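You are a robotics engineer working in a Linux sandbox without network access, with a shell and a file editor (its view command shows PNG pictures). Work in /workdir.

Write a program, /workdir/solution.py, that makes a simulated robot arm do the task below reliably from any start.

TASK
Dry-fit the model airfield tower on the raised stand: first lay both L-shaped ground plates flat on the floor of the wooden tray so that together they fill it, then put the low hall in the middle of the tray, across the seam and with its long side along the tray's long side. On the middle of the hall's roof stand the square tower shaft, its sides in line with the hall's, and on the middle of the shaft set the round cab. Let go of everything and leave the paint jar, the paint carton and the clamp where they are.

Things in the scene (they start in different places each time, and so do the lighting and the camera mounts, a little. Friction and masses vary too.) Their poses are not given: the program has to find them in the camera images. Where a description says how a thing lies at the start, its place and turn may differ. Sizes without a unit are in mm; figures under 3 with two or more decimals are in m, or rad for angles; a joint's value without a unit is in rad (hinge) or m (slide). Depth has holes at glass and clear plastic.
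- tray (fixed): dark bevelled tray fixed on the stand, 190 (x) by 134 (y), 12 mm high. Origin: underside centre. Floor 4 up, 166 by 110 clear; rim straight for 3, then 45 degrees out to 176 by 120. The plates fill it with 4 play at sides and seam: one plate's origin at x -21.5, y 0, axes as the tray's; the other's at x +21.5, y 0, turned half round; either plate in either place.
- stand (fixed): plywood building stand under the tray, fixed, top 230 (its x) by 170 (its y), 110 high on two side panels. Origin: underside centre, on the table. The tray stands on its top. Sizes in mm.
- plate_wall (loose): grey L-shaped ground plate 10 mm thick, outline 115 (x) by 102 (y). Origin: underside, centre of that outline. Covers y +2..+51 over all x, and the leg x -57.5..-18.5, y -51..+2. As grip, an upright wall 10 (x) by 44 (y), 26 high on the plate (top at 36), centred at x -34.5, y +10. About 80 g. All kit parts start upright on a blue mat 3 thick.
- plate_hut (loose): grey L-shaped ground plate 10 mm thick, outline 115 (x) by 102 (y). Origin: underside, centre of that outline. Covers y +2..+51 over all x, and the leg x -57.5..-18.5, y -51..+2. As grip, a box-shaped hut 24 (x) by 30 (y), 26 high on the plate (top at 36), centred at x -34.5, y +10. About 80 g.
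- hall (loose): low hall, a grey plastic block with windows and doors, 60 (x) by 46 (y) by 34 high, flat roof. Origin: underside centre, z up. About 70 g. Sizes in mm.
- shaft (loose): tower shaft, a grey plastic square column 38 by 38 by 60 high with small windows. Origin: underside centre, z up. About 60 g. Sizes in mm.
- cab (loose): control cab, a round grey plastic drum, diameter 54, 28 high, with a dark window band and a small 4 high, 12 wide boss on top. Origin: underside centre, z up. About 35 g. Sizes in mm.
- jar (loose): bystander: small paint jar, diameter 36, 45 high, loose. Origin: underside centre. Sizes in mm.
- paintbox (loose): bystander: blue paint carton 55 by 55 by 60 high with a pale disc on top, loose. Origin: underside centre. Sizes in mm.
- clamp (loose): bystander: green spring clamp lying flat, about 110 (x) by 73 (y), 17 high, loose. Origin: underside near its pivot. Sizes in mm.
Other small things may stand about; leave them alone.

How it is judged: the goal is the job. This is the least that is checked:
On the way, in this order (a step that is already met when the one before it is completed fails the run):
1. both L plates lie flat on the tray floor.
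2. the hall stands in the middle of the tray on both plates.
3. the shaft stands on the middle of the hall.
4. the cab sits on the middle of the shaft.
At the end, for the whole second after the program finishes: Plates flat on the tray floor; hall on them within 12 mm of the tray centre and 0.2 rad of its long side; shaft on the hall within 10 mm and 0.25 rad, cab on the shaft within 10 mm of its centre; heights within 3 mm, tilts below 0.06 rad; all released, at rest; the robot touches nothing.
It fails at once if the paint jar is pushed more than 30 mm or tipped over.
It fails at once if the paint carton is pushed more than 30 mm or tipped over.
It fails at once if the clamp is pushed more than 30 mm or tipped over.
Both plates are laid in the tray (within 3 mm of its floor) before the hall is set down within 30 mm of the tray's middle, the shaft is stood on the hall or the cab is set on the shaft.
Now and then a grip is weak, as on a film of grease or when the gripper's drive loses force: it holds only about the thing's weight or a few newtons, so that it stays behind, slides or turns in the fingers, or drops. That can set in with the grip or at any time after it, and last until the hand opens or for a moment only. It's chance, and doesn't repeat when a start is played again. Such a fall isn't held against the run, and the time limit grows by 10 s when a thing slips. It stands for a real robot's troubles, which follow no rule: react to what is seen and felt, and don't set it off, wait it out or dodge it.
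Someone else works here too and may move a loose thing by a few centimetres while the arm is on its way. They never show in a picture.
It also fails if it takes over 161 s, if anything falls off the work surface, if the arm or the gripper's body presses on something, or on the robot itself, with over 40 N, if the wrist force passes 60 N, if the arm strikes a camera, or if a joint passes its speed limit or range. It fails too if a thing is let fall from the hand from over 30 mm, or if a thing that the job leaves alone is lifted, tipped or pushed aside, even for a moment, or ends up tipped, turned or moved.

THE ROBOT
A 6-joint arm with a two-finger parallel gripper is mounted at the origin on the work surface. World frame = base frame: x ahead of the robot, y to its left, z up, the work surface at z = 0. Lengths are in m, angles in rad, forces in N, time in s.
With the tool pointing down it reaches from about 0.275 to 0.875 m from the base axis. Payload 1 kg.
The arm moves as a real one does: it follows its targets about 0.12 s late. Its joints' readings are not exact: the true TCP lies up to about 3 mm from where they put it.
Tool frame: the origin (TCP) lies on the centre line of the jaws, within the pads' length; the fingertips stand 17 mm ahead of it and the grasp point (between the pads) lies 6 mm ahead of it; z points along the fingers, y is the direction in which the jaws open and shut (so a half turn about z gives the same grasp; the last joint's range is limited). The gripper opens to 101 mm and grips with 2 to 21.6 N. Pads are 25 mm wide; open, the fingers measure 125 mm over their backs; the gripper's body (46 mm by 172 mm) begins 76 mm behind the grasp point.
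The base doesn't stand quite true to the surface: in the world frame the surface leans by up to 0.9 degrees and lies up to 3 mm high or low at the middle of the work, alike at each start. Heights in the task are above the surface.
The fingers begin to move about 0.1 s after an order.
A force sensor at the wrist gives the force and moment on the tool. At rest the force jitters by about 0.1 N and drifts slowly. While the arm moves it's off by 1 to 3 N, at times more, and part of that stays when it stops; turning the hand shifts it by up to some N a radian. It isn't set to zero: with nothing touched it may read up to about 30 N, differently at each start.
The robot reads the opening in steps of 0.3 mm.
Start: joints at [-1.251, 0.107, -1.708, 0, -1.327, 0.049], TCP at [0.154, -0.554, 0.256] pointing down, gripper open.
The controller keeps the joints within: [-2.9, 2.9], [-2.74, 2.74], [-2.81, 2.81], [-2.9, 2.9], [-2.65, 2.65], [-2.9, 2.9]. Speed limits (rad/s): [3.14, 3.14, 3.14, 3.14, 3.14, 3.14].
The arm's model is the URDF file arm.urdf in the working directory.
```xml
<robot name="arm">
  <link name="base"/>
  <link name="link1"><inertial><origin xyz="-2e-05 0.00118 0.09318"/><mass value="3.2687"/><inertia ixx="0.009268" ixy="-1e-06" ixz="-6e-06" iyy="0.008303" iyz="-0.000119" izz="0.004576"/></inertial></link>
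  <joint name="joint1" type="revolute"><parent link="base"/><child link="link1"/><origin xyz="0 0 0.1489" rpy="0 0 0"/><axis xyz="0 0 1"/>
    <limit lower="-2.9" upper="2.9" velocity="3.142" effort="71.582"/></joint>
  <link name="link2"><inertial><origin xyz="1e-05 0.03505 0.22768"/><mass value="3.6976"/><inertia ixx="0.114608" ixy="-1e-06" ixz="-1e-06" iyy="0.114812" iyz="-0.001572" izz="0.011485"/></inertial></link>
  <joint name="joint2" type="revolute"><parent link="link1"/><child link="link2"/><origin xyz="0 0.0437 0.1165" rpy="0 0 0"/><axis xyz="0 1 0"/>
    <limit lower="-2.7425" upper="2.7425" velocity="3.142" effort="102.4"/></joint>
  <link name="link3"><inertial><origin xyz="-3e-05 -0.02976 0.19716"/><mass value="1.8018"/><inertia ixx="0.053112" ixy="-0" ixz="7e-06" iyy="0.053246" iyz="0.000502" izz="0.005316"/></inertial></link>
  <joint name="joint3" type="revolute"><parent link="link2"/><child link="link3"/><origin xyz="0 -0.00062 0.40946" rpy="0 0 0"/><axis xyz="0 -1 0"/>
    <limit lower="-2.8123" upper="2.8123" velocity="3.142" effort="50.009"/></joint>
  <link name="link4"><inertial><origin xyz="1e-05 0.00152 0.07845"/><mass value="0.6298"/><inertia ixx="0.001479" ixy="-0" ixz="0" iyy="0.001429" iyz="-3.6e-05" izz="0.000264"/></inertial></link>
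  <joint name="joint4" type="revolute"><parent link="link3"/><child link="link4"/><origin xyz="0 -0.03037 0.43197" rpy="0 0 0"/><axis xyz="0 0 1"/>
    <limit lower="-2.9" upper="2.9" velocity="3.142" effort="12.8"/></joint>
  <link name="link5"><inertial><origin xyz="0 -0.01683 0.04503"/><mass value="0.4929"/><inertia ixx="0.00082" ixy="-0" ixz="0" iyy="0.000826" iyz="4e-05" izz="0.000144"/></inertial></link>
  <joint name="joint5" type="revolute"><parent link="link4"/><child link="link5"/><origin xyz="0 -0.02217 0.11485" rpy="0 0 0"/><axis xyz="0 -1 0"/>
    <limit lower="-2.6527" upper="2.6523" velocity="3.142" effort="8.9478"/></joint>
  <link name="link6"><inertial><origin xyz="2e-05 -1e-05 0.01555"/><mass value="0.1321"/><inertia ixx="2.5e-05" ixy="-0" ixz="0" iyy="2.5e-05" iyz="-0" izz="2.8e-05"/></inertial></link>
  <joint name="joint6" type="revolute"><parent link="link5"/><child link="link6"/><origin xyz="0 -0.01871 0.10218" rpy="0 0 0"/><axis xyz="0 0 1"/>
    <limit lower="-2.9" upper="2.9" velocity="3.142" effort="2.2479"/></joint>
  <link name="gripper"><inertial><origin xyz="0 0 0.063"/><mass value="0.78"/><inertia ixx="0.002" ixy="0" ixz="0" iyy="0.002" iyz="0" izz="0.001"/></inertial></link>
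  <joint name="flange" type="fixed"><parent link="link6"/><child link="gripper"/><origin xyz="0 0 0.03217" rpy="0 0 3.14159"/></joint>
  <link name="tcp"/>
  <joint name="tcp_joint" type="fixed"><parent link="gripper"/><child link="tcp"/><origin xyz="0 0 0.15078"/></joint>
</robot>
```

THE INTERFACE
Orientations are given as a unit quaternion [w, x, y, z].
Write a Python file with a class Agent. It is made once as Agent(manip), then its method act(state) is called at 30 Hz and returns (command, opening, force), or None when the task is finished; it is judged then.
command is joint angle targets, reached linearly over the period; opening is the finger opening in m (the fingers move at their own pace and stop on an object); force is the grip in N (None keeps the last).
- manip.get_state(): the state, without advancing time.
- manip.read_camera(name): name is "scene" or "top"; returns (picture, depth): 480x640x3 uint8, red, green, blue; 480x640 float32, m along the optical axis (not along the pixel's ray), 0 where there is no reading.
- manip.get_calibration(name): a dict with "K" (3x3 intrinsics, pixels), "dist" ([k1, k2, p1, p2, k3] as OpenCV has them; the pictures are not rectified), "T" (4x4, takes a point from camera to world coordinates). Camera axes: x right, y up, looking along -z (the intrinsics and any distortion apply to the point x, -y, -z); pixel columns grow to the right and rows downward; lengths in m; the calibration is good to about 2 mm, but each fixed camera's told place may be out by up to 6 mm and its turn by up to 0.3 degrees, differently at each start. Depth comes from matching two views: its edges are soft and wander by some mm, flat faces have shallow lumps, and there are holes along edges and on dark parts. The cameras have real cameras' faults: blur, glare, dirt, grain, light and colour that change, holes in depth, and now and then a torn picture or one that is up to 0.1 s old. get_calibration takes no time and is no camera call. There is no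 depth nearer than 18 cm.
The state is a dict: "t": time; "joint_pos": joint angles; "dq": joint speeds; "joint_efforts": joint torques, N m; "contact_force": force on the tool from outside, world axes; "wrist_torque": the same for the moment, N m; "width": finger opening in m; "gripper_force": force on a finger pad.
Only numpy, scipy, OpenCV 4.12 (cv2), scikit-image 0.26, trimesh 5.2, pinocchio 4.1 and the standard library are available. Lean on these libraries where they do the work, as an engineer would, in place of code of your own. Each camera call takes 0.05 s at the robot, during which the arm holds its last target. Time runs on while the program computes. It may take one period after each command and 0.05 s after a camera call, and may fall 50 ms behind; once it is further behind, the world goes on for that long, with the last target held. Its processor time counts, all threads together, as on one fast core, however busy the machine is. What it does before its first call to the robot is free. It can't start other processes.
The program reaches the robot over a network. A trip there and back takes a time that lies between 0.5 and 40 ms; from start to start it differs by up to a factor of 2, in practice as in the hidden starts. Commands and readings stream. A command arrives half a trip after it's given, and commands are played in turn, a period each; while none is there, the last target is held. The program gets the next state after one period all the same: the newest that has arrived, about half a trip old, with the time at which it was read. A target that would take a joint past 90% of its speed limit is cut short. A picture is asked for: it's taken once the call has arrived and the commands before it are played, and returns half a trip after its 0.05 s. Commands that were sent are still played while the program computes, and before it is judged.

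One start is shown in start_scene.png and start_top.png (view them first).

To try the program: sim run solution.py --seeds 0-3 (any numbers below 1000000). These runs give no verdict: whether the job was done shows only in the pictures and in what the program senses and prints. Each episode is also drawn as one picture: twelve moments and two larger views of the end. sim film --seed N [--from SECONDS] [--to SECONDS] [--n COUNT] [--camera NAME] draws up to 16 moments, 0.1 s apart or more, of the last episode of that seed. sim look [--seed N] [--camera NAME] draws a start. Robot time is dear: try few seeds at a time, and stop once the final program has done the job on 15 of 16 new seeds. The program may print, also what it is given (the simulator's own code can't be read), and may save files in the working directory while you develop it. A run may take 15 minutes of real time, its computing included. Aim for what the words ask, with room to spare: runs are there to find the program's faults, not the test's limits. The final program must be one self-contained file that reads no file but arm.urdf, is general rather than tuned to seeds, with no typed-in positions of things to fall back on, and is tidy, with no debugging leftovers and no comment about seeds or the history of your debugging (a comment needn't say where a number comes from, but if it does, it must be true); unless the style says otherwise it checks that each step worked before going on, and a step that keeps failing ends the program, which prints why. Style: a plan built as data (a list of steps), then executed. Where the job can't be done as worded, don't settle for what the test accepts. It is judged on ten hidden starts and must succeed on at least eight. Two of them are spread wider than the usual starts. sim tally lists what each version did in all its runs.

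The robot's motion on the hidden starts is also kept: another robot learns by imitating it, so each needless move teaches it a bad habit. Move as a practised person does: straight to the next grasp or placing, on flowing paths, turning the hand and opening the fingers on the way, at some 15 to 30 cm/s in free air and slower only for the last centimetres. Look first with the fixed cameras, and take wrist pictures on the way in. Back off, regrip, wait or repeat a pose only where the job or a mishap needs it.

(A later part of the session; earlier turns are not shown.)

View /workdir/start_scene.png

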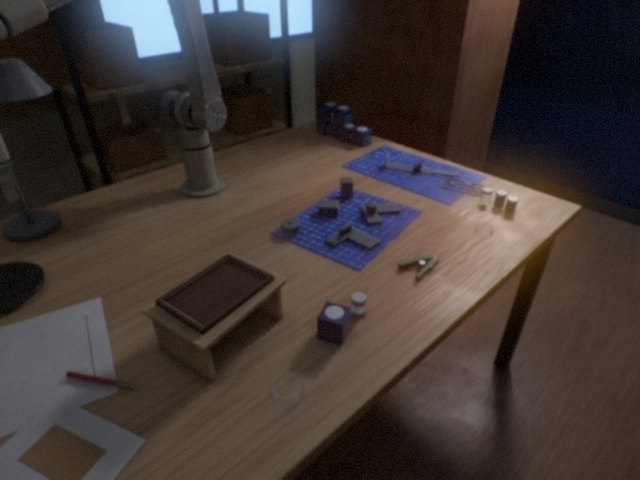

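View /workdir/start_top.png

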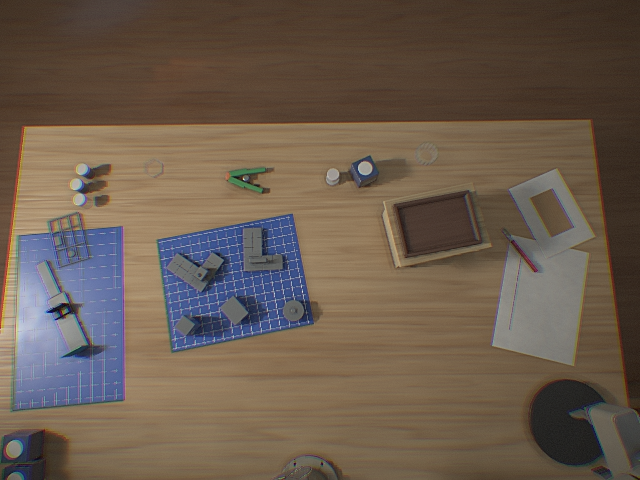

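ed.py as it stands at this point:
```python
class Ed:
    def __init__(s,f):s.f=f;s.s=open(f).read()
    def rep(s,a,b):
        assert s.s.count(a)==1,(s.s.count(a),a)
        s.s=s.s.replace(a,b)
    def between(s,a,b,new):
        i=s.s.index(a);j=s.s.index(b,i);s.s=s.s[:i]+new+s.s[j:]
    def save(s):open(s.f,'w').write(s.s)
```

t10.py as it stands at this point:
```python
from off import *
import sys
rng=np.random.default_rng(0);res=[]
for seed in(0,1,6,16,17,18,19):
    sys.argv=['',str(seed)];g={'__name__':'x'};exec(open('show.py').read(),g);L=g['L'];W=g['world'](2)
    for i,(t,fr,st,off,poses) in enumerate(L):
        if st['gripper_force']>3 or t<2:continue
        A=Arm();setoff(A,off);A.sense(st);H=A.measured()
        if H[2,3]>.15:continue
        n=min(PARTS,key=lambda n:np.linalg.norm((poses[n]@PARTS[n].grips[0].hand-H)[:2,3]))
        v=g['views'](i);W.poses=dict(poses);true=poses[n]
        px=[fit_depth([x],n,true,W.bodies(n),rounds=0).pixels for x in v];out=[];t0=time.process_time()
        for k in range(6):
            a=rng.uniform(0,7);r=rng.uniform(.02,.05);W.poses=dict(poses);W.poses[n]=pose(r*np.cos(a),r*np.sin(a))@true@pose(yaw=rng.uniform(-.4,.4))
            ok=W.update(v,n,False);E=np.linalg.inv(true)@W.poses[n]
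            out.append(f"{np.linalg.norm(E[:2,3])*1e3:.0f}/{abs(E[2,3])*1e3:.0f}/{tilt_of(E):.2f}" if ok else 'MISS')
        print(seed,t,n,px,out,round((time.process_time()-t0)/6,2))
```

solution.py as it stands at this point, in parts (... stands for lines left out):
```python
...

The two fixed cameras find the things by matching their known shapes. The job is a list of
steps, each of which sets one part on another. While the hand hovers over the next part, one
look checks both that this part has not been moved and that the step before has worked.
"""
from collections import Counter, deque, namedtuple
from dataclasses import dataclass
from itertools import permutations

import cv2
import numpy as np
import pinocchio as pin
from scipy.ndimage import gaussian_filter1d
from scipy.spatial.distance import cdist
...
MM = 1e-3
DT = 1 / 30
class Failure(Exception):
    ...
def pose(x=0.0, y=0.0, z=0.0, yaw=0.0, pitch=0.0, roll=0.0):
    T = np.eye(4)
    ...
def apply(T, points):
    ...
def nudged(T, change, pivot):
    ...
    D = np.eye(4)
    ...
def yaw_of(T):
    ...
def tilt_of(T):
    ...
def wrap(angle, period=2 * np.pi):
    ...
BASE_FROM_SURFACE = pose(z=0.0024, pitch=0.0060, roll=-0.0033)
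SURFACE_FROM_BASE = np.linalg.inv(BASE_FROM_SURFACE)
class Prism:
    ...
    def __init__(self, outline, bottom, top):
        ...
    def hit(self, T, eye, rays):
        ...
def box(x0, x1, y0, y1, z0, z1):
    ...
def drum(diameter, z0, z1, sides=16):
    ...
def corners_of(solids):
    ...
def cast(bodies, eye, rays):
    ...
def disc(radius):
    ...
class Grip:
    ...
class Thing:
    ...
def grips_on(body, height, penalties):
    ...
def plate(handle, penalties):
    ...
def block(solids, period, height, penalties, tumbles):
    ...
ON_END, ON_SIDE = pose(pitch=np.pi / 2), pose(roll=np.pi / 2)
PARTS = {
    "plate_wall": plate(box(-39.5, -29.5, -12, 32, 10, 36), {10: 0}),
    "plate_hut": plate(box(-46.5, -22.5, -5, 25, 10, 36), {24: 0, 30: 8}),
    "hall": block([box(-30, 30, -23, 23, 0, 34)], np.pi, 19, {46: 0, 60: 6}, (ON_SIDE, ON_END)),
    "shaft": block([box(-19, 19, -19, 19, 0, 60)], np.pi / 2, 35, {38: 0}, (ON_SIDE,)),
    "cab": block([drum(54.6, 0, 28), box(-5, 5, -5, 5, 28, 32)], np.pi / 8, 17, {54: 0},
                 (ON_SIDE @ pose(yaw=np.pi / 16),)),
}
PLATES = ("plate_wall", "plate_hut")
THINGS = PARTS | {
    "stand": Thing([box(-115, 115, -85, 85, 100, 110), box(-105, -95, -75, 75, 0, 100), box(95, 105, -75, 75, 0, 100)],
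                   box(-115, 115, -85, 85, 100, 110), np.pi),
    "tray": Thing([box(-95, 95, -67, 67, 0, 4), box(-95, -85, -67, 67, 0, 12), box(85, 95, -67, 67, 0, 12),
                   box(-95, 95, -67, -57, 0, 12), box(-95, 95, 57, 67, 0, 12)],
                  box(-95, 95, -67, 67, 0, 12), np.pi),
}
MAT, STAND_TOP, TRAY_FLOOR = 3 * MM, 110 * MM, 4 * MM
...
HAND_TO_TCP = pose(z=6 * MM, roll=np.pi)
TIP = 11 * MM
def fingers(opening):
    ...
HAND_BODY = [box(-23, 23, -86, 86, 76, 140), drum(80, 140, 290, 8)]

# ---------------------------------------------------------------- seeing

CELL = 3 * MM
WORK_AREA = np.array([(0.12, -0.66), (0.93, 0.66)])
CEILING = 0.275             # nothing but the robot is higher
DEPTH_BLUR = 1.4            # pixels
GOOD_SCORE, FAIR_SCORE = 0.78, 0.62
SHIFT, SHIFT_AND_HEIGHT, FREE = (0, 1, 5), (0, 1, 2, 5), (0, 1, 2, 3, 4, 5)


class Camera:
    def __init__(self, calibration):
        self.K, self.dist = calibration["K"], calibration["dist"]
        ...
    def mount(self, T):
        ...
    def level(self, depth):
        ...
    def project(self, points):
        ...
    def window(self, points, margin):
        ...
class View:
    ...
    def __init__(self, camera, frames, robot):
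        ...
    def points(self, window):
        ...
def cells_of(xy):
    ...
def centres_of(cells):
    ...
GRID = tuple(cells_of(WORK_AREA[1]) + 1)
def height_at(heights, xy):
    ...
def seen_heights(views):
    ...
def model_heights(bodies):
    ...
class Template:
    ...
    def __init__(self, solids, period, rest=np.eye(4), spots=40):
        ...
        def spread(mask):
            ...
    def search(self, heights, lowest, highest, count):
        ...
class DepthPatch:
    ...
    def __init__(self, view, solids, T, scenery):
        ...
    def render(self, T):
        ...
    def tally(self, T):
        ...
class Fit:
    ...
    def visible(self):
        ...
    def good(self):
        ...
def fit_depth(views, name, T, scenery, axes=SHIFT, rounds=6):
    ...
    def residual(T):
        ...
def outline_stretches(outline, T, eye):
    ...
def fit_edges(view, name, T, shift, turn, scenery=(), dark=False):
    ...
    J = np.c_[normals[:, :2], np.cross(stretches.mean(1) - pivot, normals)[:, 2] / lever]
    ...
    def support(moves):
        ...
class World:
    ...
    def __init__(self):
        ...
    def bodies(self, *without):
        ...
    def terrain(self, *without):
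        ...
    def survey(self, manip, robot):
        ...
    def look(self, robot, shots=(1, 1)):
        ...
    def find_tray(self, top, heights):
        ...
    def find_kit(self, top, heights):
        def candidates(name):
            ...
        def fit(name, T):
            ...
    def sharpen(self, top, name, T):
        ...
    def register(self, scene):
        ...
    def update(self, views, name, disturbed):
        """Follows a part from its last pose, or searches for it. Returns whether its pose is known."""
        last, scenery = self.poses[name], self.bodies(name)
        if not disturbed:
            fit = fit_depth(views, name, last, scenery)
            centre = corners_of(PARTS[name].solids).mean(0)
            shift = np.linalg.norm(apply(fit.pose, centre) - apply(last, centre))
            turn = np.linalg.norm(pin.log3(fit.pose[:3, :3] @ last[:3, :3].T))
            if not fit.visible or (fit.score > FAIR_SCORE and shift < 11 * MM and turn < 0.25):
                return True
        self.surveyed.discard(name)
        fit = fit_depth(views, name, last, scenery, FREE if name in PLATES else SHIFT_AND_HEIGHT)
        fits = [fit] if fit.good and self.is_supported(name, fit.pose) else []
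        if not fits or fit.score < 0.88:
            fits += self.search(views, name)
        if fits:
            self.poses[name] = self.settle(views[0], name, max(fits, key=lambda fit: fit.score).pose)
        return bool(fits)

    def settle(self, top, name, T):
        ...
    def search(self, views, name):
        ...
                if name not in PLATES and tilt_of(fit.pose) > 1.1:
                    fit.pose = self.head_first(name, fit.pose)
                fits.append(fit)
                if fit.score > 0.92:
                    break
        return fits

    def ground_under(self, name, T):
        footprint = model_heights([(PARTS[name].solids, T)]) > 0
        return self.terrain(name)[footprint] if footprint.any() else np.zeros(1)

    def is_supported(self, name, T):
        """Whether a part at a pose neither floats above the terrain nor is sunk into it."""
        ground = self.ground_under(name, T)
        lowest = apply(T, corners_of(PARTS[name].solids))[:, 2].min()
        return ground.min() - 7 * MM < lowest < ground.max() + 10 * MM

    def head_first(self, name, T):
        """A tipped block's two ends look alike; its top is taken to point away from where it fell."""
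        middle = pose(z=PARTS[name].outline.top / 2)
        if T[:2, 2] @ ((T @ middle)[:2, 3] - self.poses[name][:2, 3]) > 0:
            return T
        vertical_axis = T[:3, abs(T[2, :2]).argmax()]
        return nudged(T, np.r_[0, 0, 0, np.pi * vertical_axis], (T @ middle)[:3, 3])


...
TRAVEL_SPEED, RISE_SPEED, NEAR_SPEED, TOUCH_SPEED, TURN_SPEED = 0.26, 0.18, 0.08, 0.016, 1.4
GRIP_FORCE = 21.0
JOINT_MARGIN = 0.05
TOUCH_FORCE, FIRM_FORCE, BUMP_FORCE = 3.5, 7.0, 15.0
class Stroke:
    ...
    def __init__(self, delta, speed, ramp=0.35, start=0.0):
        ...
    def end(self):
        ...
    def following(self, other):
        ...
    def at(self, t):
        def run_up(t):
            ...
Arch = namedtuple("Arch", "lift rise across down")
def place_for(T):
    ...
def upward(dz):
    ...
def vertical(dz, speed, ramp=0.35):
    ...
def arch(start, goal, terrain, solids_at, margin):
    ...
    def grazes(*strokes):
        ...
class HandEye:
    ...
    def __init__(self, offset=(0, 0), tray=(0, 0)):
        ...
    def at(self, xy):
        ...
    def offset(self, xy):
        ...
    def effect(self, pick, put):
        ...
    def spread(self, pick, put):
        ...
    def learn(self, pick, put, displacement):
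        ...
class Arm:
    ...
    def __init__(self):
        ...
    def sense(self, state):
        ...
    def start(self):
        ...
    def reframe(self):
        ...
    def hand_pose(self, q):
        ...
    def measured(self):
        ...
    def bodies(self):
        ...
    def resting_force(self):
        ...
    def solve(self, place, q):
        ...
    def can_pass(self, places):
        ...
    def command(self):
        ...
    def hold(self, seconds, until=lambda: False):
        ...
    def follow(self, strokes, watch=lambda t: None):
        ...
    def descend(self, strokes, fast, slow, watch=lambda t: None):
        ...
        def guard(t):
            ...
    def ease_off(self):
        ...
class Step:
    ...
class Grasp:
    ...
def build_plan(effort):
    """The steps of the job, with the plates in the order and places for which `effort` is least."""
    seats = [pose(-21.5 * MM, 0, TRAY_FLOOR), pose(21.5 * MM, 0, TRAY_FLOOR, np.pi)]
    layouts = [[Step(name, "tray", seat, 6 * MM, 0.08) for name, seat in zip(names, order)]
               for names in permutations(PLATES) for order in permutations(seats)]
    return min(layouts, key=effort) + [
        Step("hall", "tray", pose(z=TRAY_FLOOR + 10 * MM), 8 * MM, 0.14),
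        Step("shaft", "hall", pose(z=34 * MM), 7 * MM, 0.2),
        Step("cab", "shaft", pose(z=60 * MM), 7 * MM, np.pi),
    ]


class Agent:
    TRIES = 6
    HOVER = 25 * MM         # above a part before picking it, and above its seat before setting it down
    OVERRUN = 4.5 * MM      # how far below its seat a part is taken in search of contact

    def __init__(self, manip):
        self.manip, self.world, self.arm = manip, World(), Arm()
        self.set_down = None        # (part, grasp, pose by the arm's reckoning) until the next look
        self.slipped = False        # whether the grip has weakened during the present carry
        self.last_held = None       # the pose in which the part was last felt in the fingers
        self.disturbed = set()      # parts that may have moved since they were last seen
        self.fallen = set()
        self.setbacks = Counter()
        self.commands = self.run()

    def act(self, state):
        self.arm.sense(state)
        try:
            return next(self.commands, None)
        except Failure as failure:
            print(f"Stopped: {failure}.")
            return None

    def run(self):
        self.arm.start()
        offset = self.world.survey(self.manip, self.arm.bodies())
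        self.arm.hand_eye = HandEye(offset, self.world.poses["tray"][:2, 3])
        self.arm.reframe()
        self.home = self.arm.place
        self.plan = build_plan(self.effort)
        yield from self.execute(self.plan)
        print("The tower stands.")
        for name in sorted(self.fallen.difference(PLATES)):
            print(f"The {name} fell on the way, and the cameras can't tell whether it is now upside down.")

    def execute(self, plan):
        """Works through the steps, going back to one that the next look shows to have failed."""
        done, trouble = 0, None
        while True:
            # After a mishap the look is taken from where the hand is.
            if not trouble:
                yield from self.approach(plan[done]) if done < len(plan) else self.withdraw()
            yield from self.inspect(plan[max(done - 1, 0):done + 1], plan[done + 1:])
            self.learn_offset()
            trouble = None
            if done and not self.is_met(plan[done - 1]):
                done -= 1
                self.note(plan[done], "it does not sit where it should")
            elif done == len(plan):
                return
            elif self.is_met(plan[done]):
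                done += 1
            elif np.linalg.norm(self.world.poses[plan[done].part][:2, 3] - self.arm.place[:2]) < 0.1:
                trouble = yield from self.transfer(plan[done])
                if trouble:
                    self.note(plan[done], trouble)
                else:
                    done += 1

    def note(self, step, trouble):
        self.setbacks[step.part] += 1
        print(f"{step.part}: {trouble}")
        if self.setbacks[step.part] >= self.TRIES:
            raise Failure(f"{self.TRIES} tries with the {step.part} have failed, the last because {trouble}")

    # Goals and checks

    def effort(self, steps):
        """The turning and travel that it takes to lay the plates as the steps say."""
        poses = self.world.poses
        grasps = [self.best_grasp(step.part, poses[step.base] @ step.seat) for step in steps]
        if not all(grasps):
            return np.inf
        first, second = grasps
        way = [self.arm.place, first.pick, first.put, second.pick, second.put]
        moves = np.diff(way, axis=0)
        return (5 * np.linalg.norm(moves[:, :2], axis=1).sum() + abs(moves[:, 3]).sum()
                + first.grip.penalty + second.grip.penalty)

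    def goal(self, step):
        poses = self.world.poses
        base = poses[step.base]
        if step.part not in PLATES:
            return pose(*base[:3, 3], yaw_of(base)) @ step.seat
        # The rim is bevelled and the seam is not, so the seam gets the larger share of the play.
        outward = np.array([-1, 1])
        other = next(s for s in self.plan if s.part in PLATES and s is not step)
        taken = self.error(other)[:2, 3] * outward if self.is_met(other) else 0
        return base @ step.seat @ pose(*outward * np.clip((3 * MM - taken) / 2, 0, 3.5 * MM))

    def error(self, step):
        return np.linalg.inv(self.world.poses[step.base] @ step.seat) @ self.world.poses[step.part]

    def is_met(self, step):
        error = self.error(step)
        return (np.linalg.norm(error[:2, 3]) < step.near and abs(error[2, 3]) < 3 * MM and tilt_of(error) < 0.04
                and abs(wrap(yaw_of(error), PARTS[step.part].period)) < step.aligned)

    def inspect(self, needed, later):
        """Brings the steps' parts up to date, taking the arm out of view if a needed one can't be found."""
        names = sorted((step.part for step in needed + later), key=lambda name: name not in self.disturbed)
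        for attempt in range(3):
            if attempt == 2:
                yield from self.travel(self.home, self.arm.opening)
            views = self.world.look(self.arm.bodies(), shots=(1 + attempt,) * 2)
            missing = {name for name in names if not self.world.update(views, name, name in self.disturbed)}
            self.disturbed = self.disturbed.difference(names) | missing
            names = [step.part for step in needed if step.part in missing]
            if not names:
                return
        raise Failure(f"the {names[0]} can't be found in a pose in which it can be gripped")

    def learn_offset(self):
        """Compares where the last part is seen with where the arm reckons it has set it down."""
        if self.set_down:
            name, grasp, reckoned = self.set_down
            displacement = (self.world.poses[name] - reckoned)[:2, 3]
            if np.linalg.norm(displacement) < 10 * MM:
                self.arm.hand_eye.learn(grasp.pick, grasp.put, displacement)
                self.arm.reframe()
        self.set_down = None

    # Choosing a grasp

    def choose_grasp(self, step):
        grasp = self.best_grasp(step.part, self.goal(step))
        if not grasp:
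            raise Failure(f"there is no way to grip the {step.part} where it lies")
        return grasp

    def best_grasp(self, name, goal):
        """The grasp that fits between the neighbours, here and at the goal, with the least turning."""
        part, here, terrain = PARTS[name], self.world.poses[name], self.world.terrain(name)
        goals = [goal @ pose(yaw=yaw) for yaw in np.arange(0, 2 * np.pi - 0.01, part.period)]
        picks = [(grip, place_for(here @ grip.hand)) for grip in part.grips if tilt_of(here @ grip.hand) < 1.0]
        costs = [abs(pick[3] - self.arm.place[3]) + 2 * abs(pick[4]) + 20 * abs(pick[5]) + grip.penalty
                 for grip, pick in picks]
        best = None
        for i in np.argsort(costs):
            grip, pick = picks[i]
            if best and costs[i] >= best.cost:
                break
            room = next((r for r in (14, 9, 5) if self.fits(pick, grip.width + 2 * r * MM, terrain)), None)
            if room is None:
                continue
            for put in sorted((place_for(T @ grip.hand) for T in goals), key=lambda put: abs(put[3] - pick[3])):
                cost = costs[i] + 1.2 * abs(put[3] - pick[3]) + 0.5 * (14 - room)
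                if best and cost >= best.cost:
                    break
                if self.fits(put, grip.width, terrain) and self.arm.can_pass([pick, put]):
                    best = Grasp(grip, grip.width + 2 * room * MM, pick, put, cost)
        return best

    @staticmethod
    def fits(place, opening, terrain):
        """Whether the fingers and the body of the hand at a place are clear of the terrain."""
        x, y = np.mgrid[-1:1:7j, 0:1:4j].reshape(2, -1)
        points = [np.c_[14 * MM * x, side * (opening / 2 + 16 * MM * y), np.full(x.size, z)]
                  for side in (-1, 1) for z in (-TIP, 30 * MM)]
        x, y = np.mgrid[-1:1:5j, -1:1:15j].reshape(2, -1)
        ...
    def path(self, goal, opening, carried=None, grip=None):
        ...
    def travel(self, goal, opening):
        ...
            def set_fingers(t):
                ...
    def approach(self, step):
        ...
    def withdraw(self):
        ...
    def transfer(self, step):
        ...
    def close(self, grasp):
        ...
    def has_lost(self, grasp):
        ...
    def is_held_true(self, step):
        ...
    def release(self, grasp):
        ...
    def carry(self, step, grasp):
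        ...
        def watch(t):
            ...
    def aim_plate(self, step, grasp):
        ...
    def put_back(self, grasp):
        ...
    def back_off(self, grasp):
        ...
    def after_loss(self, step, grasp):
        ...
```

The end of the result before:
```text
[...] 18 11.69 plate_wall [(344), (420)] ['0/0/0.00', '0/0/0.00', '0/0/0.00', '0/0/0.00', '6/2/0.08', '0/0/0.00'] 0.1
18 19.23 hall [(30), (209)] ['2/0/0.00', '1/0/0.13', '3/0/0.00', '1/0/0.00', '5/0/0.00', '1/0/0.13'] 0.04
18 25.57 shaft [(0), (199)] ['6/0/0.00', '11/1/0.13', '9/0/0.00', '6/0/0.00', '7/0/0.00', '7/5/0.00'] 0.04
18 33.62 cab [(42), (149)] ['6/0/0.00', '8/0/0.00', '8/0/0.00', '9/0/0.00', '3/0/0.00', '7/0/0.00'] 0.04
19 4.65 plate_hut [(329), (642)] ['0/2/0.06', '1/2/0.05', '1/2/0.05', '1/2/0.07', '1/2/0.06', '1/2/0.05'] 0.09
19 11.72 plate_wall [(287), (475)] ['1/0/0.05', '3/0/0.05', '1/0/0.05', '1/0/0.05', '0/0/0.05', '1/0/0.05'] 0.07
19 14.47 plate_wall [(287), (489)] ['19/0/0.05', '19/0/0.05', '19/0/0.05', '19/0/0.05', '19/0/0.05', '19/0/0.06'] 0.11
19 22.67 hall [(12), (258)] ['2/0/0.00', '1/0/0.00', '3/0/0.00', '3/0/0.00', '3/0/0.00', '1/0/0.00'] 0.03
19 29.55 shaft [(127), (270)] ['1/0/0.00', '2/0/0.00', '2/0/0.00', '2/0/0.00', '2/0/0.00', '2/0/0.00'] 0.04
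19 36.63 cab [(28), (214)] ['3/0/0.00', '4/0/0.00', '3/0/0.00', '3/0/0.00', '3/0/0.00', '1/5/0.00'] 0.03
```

```bash
cd /workdir; python - <<'E'
from ed import Ed
e=Ed('solution.py');rep,between=e.rep,e.between
between("        fit = fit_depth(views, name, last, scenery, FREE if","    def ground_under",'''        fits = []
        for T in chain([last], self.search(views, name)):
            fit = self.fit_resting(views, name, T)
            if fit.good and self.is_supported(name, fit.pose):
                fits.append(fit)
                if fit.score > SURE_SCORE:
                    break
        if not fits:
            return False
        T = max(fits, key=lambda fit: fit.score - 0.05 * tilt_of(fit.pose)).pose
        if tilt_of(T) < 0.01:
            T = self.sharpen(views[0], name, T)
        elif tilt_of(T) > 1.1 and name not in PLATES:
            T = self.head_first(name, T, last)
        self.poses[name] = T
        return True

    def search(self, views, name):
        """Likely poses of a part, upright ones first, among all that the other things don't explain."""
        terrain = self.terrain(name)
        heights = seen_heights(views)
        heights[heights < cv2.dilate(terrain, disc(1)) + 6 * MM] = 0
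        for template in self.templates[name]:
            found = template.search(heights, np.maximum(terrain - 25 * MM, -12 * MM), terrain + 30 * MM, 3)
            yield from (T for score, T in found if score > found[0][0] - 0.1)

    def fit_resting(self, views, name, T):
        """Fits a part as lying flat on what is under it, unless a free pose fits clearly better."""
        scenery, corners = self.bodies(name), corners_of(PARTS[name].solids)
        up = T[:3, abs(T[2, :3]).argmax()]
        level = nudged(T, np.r_[0, 0, 0, np.cross(up * np.sign(up[2]), (0, 0, 1))], apply(T, corners.mean(0)))
        ground = max(np.percentile(self.ground_under(name, level), 65), MAT)
        level[2, 3] += ground - apply(level, corners)[:, 2].min()
        flat = fit_depth(views, name, level, scenery, SHIFT, 10)
        if flat.score > SURE_SCORE and name not in PLATES:
            return flat
        free = fit_depth(views, name, flat.pose if flat.good else T, scenery, FREE, 10)
        apart = abs(apply(free.pose, corners) - apply(flat.pose, corners))[:, 2].max()
        return free if apart > 4 * MM and free.cost < 0.85 * flat.cost else flat

''')
rep("def head_first(self, name, T):","@staticmethod\n    def head_first(name, T, last):")
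rep("- self.poses[name][:2, 3]) > 0","- last[:2, 3]) > 0")
rep("GOOD_SCORE, FAIR_SCORE = 0.78, 0.62","FAIR_SCORE, GOOD_SCORE, SURE_SCORE = 0.62, 0.78, 0.9")
rep("import permutations","import chain, permutations")
e.save()
E
sed -i "s/W=g\['world'\](2)/W=g['world'](2);W.register(g['views'](0)[1])/" t10.py; OMP_NUM_THREADS=1 python t10.py | sed 's/np.int64//g'
```

```text
0 3.15 plate_wall [(132), (891)] ['7/0/0.00', 'MISS', '8/0/0.00', '8/0/0.00', '7/0/0.00', '1/0/0.00'] 0.22
0 11.87 plate_hut [(139), (913)] ['5/2/0.06', '5/2/0.06', '0/0/0.00', '5/2/0.06', '5/2/0.06', '5/2/0.06'] 0.18
0 20.1 hall [(49), (512)] ['5/1/0.00', '5/1/0.00', '5/1/0.00', '5/1/0.00', '5/1/0.09', '6/1/0.00'] 0.06
0 27.55 shaft [(0), (234)] ['3/0/0.00', '3/0/0.00', '3/0/0.00', '4/0/0.00', '1/0/0.00', '2/0/0.00'] 0.03
0 34.7 cab [(0), (276)] ['5/0/0.00', '4/0/0.00', '5/0/0.00', '5/0/0.00', '4/0/0.00', '4/0/0.00'] 0.05
1 4.93 plate_wall [(661), (317)] ['1/0/0.00', '1/0/0.00', '1/0/0.00', '1/0/0.00', '1/0/0.00', '0/0/0.00'] 0.2
1 12.88 plate_hut [(96), (414)] ['1/0/0.00', '1/0/0.00', '0/0/0.00', '1/0/0.00', '1/0/0.00', '1/0/0.00'] 0.2
1 21.02 hall [(44), (222)] ['2/0/0.00', '0/0/0.00', '2/0/0.00', '2/0/0.00', '2/0/0.00', '3/0/0.00'] 0.02
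1 28.87 shaft [(208), (234)] ['4/0/0.00', '1/0/0.00', '2/0/0.00', '1/0/0.00', '1/0/0.00', '3/0/0.00'] 0.04
1 37.31 cab [(132), (148)] ['6/0/0.00', '3/0/0.00', '3/0/0.00', '3/0/0.00', '3/0/0.00', '3/0/0.00'] 0.03
6 3.23 plate_hut [(22), (908)] ['2/2/0.06', '1/0/0.00', '2/1/0.06', '1/0/0.00', '1/0/0.00', '1/0/0.00'] 0.13
6 11.65 plate_wall [(0), (735)] ['2/0/0.00', '2/0/0.00', '2/0/0.00', '3/0/0.00', '3/0/0.00', '3/0/0.00'] 0.14
6 19.56 hall [(0), (394)] ['2/0/0.00', '3/1/0.00', '2/0/0.00', '2/1/0.00', '1/0/0.00', '2/0/0.00'] 0.03
6 26.93 shaft [(0), (237)] ['1/0/0.00', '2/0/0.00', '1/0/0.00', '2/0/0.00', '2/1/0.00', '2/0/0.00'] 0.04
6 34.77 cab [(114), (160)] ['1/0/0.08', '2/2/0.00', '2/2/0.00', '2/2/0.00', '5/2/0.00', '5/2/0.00'] 0.03
16 4.58 plate_hut [(394), (416)] ['1/0/0.00', '1/0/0.00', '1/0/0.00', '1/0/0.00', '1/0/0.00', '1/0/0.00'] 0.07
16 11.52 plate_wall [(96), (514)] ['1/0/0.00', '0/0/0.00', '1/0/0.00', '1/0/0.00', '1/0/0.00', '1/0/0.00'] 0.12
16 18.68 hall [(0), (275)] ['4/0/0.00', '3/0/0.00', '3/0/0.00', '4/0/0.00', '4/0/0.00', '1/0/0.00'] 0.07
16 25.0 shaft [(7), (278)] ['1/0/0.00', '3/0/0.00', '1/0/0.00', '3/0/0.00', '1/0/0.00', '0/0/0.00'] 0.01
16 32.12 cab [(171), (144)] ['1/0/0.00', '1/0/0.00', '2/0/0.00', '2/0/0.00', '2/0/0.00', '1/0/0.00'] 0.03
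17 2.94 plate_wall [(147), (1013)] ['1/0/0.00', '1/0/0.00', '1/0/0.00', '1/0/0.00', '1/0/0.00', '1/0/0.00'] 0.08
17 10.66 plate_hut [(69), (855)] ['2/0/0.00', '1/0/0.00', '2/0/0.00', '2/0/0.00', '2/0/0.00', '2/0/0.00'] 0.21
17 19.44 hall [(0), (440)] ['2/0/0.00', '2/0/0.00', '2/0/0.00', '2/0/0.00', '3/0/0.00', '3/1/0.00'] 0.07
17 27.08 shaft [(0), (236)] ['0/0/0.00', '0/0/0.00', '1/0/0.00', '1/0/0.00', '1/0/0.00', '0/0/0.00'] 0.04
17 33.92 cab [(0), (257)] ['0/0/0.00', '0/0/0.00', '1/0/0.00', '2/0/0.00', '0/0/0.00', '0/0/0.00'] 0.03
18 4.08 plate_hut [(126), (592)] ['1/0/0.00', '1/0/0.00', '1/0/0.00', '1/0/0.00', '1/0/0.00', '1/0/0.00'] 0.12
18 11.69 plate_wall [(344), (426)] ['0/0/0.00', '1/0/0.00', '0/0/0.00', '0/0/0.00', '0/0/0.00', '0/0/0.00'] 0.06
18 19.23 hall [(30), (218)] ['2/0/0.00', '5/0/0.00', '2/0/0.00', '2/0/0.00', '1/0/0.00', '2/0/0.00'] 0.02
18 25.57 shaft [(0), (205)] ['7/0/0.00', '6/0/0.00', '6/1/0.00', '6/0/0.00', '8/0/0.00', '3/0/0.00'] 0.04
18 33.62 cab [(42), (150)] ['7/0/0.00', '8/0/0.00', '8/0/0.00', '8/0/0.00', '6/0/0.00', '8/0/0.00'] 0.03
19 4.65 plate_hut [(329), (641)] ['1/2/0.05', '1/2/0.05', '1/0/0.00', '1/2/0.06', '0/0/0.00', '1/0/0.00'] 0.12
19 11.72 plate_wall [(287), (481)] ['1/0/0.00', '1/0/0.00', '1/0/0.00', '1/0/0.00', '1/0/0.00', '1/0/0.00'] 0.09
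19 14.47 plate_wall [(287), (493)] ['20/0/0.00', '20/0/0.00', '20/0/0.00', '20/0/0.00', '20/0/0.00', '20/0/0.00'] 0.2
19 22.67 hall [(12), (256)] ['1/0/0.00', '1/0/0.00', '1/0/0.00', '0/0/0.00', '2/0/0.00', '6/0/0.00'] 0.05
19 29.55 shaft [(127), (272)] ['1/0/0.00', '3/0/0.00', '1/0/0.00', '2/0/0.00', '2/0/0.00', '2/0/0.00'] 0.02
19 36.63 cab [(28), (215)] ['3/0/0.00', '3/0/0.00', '3/0/0.00', '3/0/0.00', '3/0/0.00', '4/0/0.00'] 0.03
```

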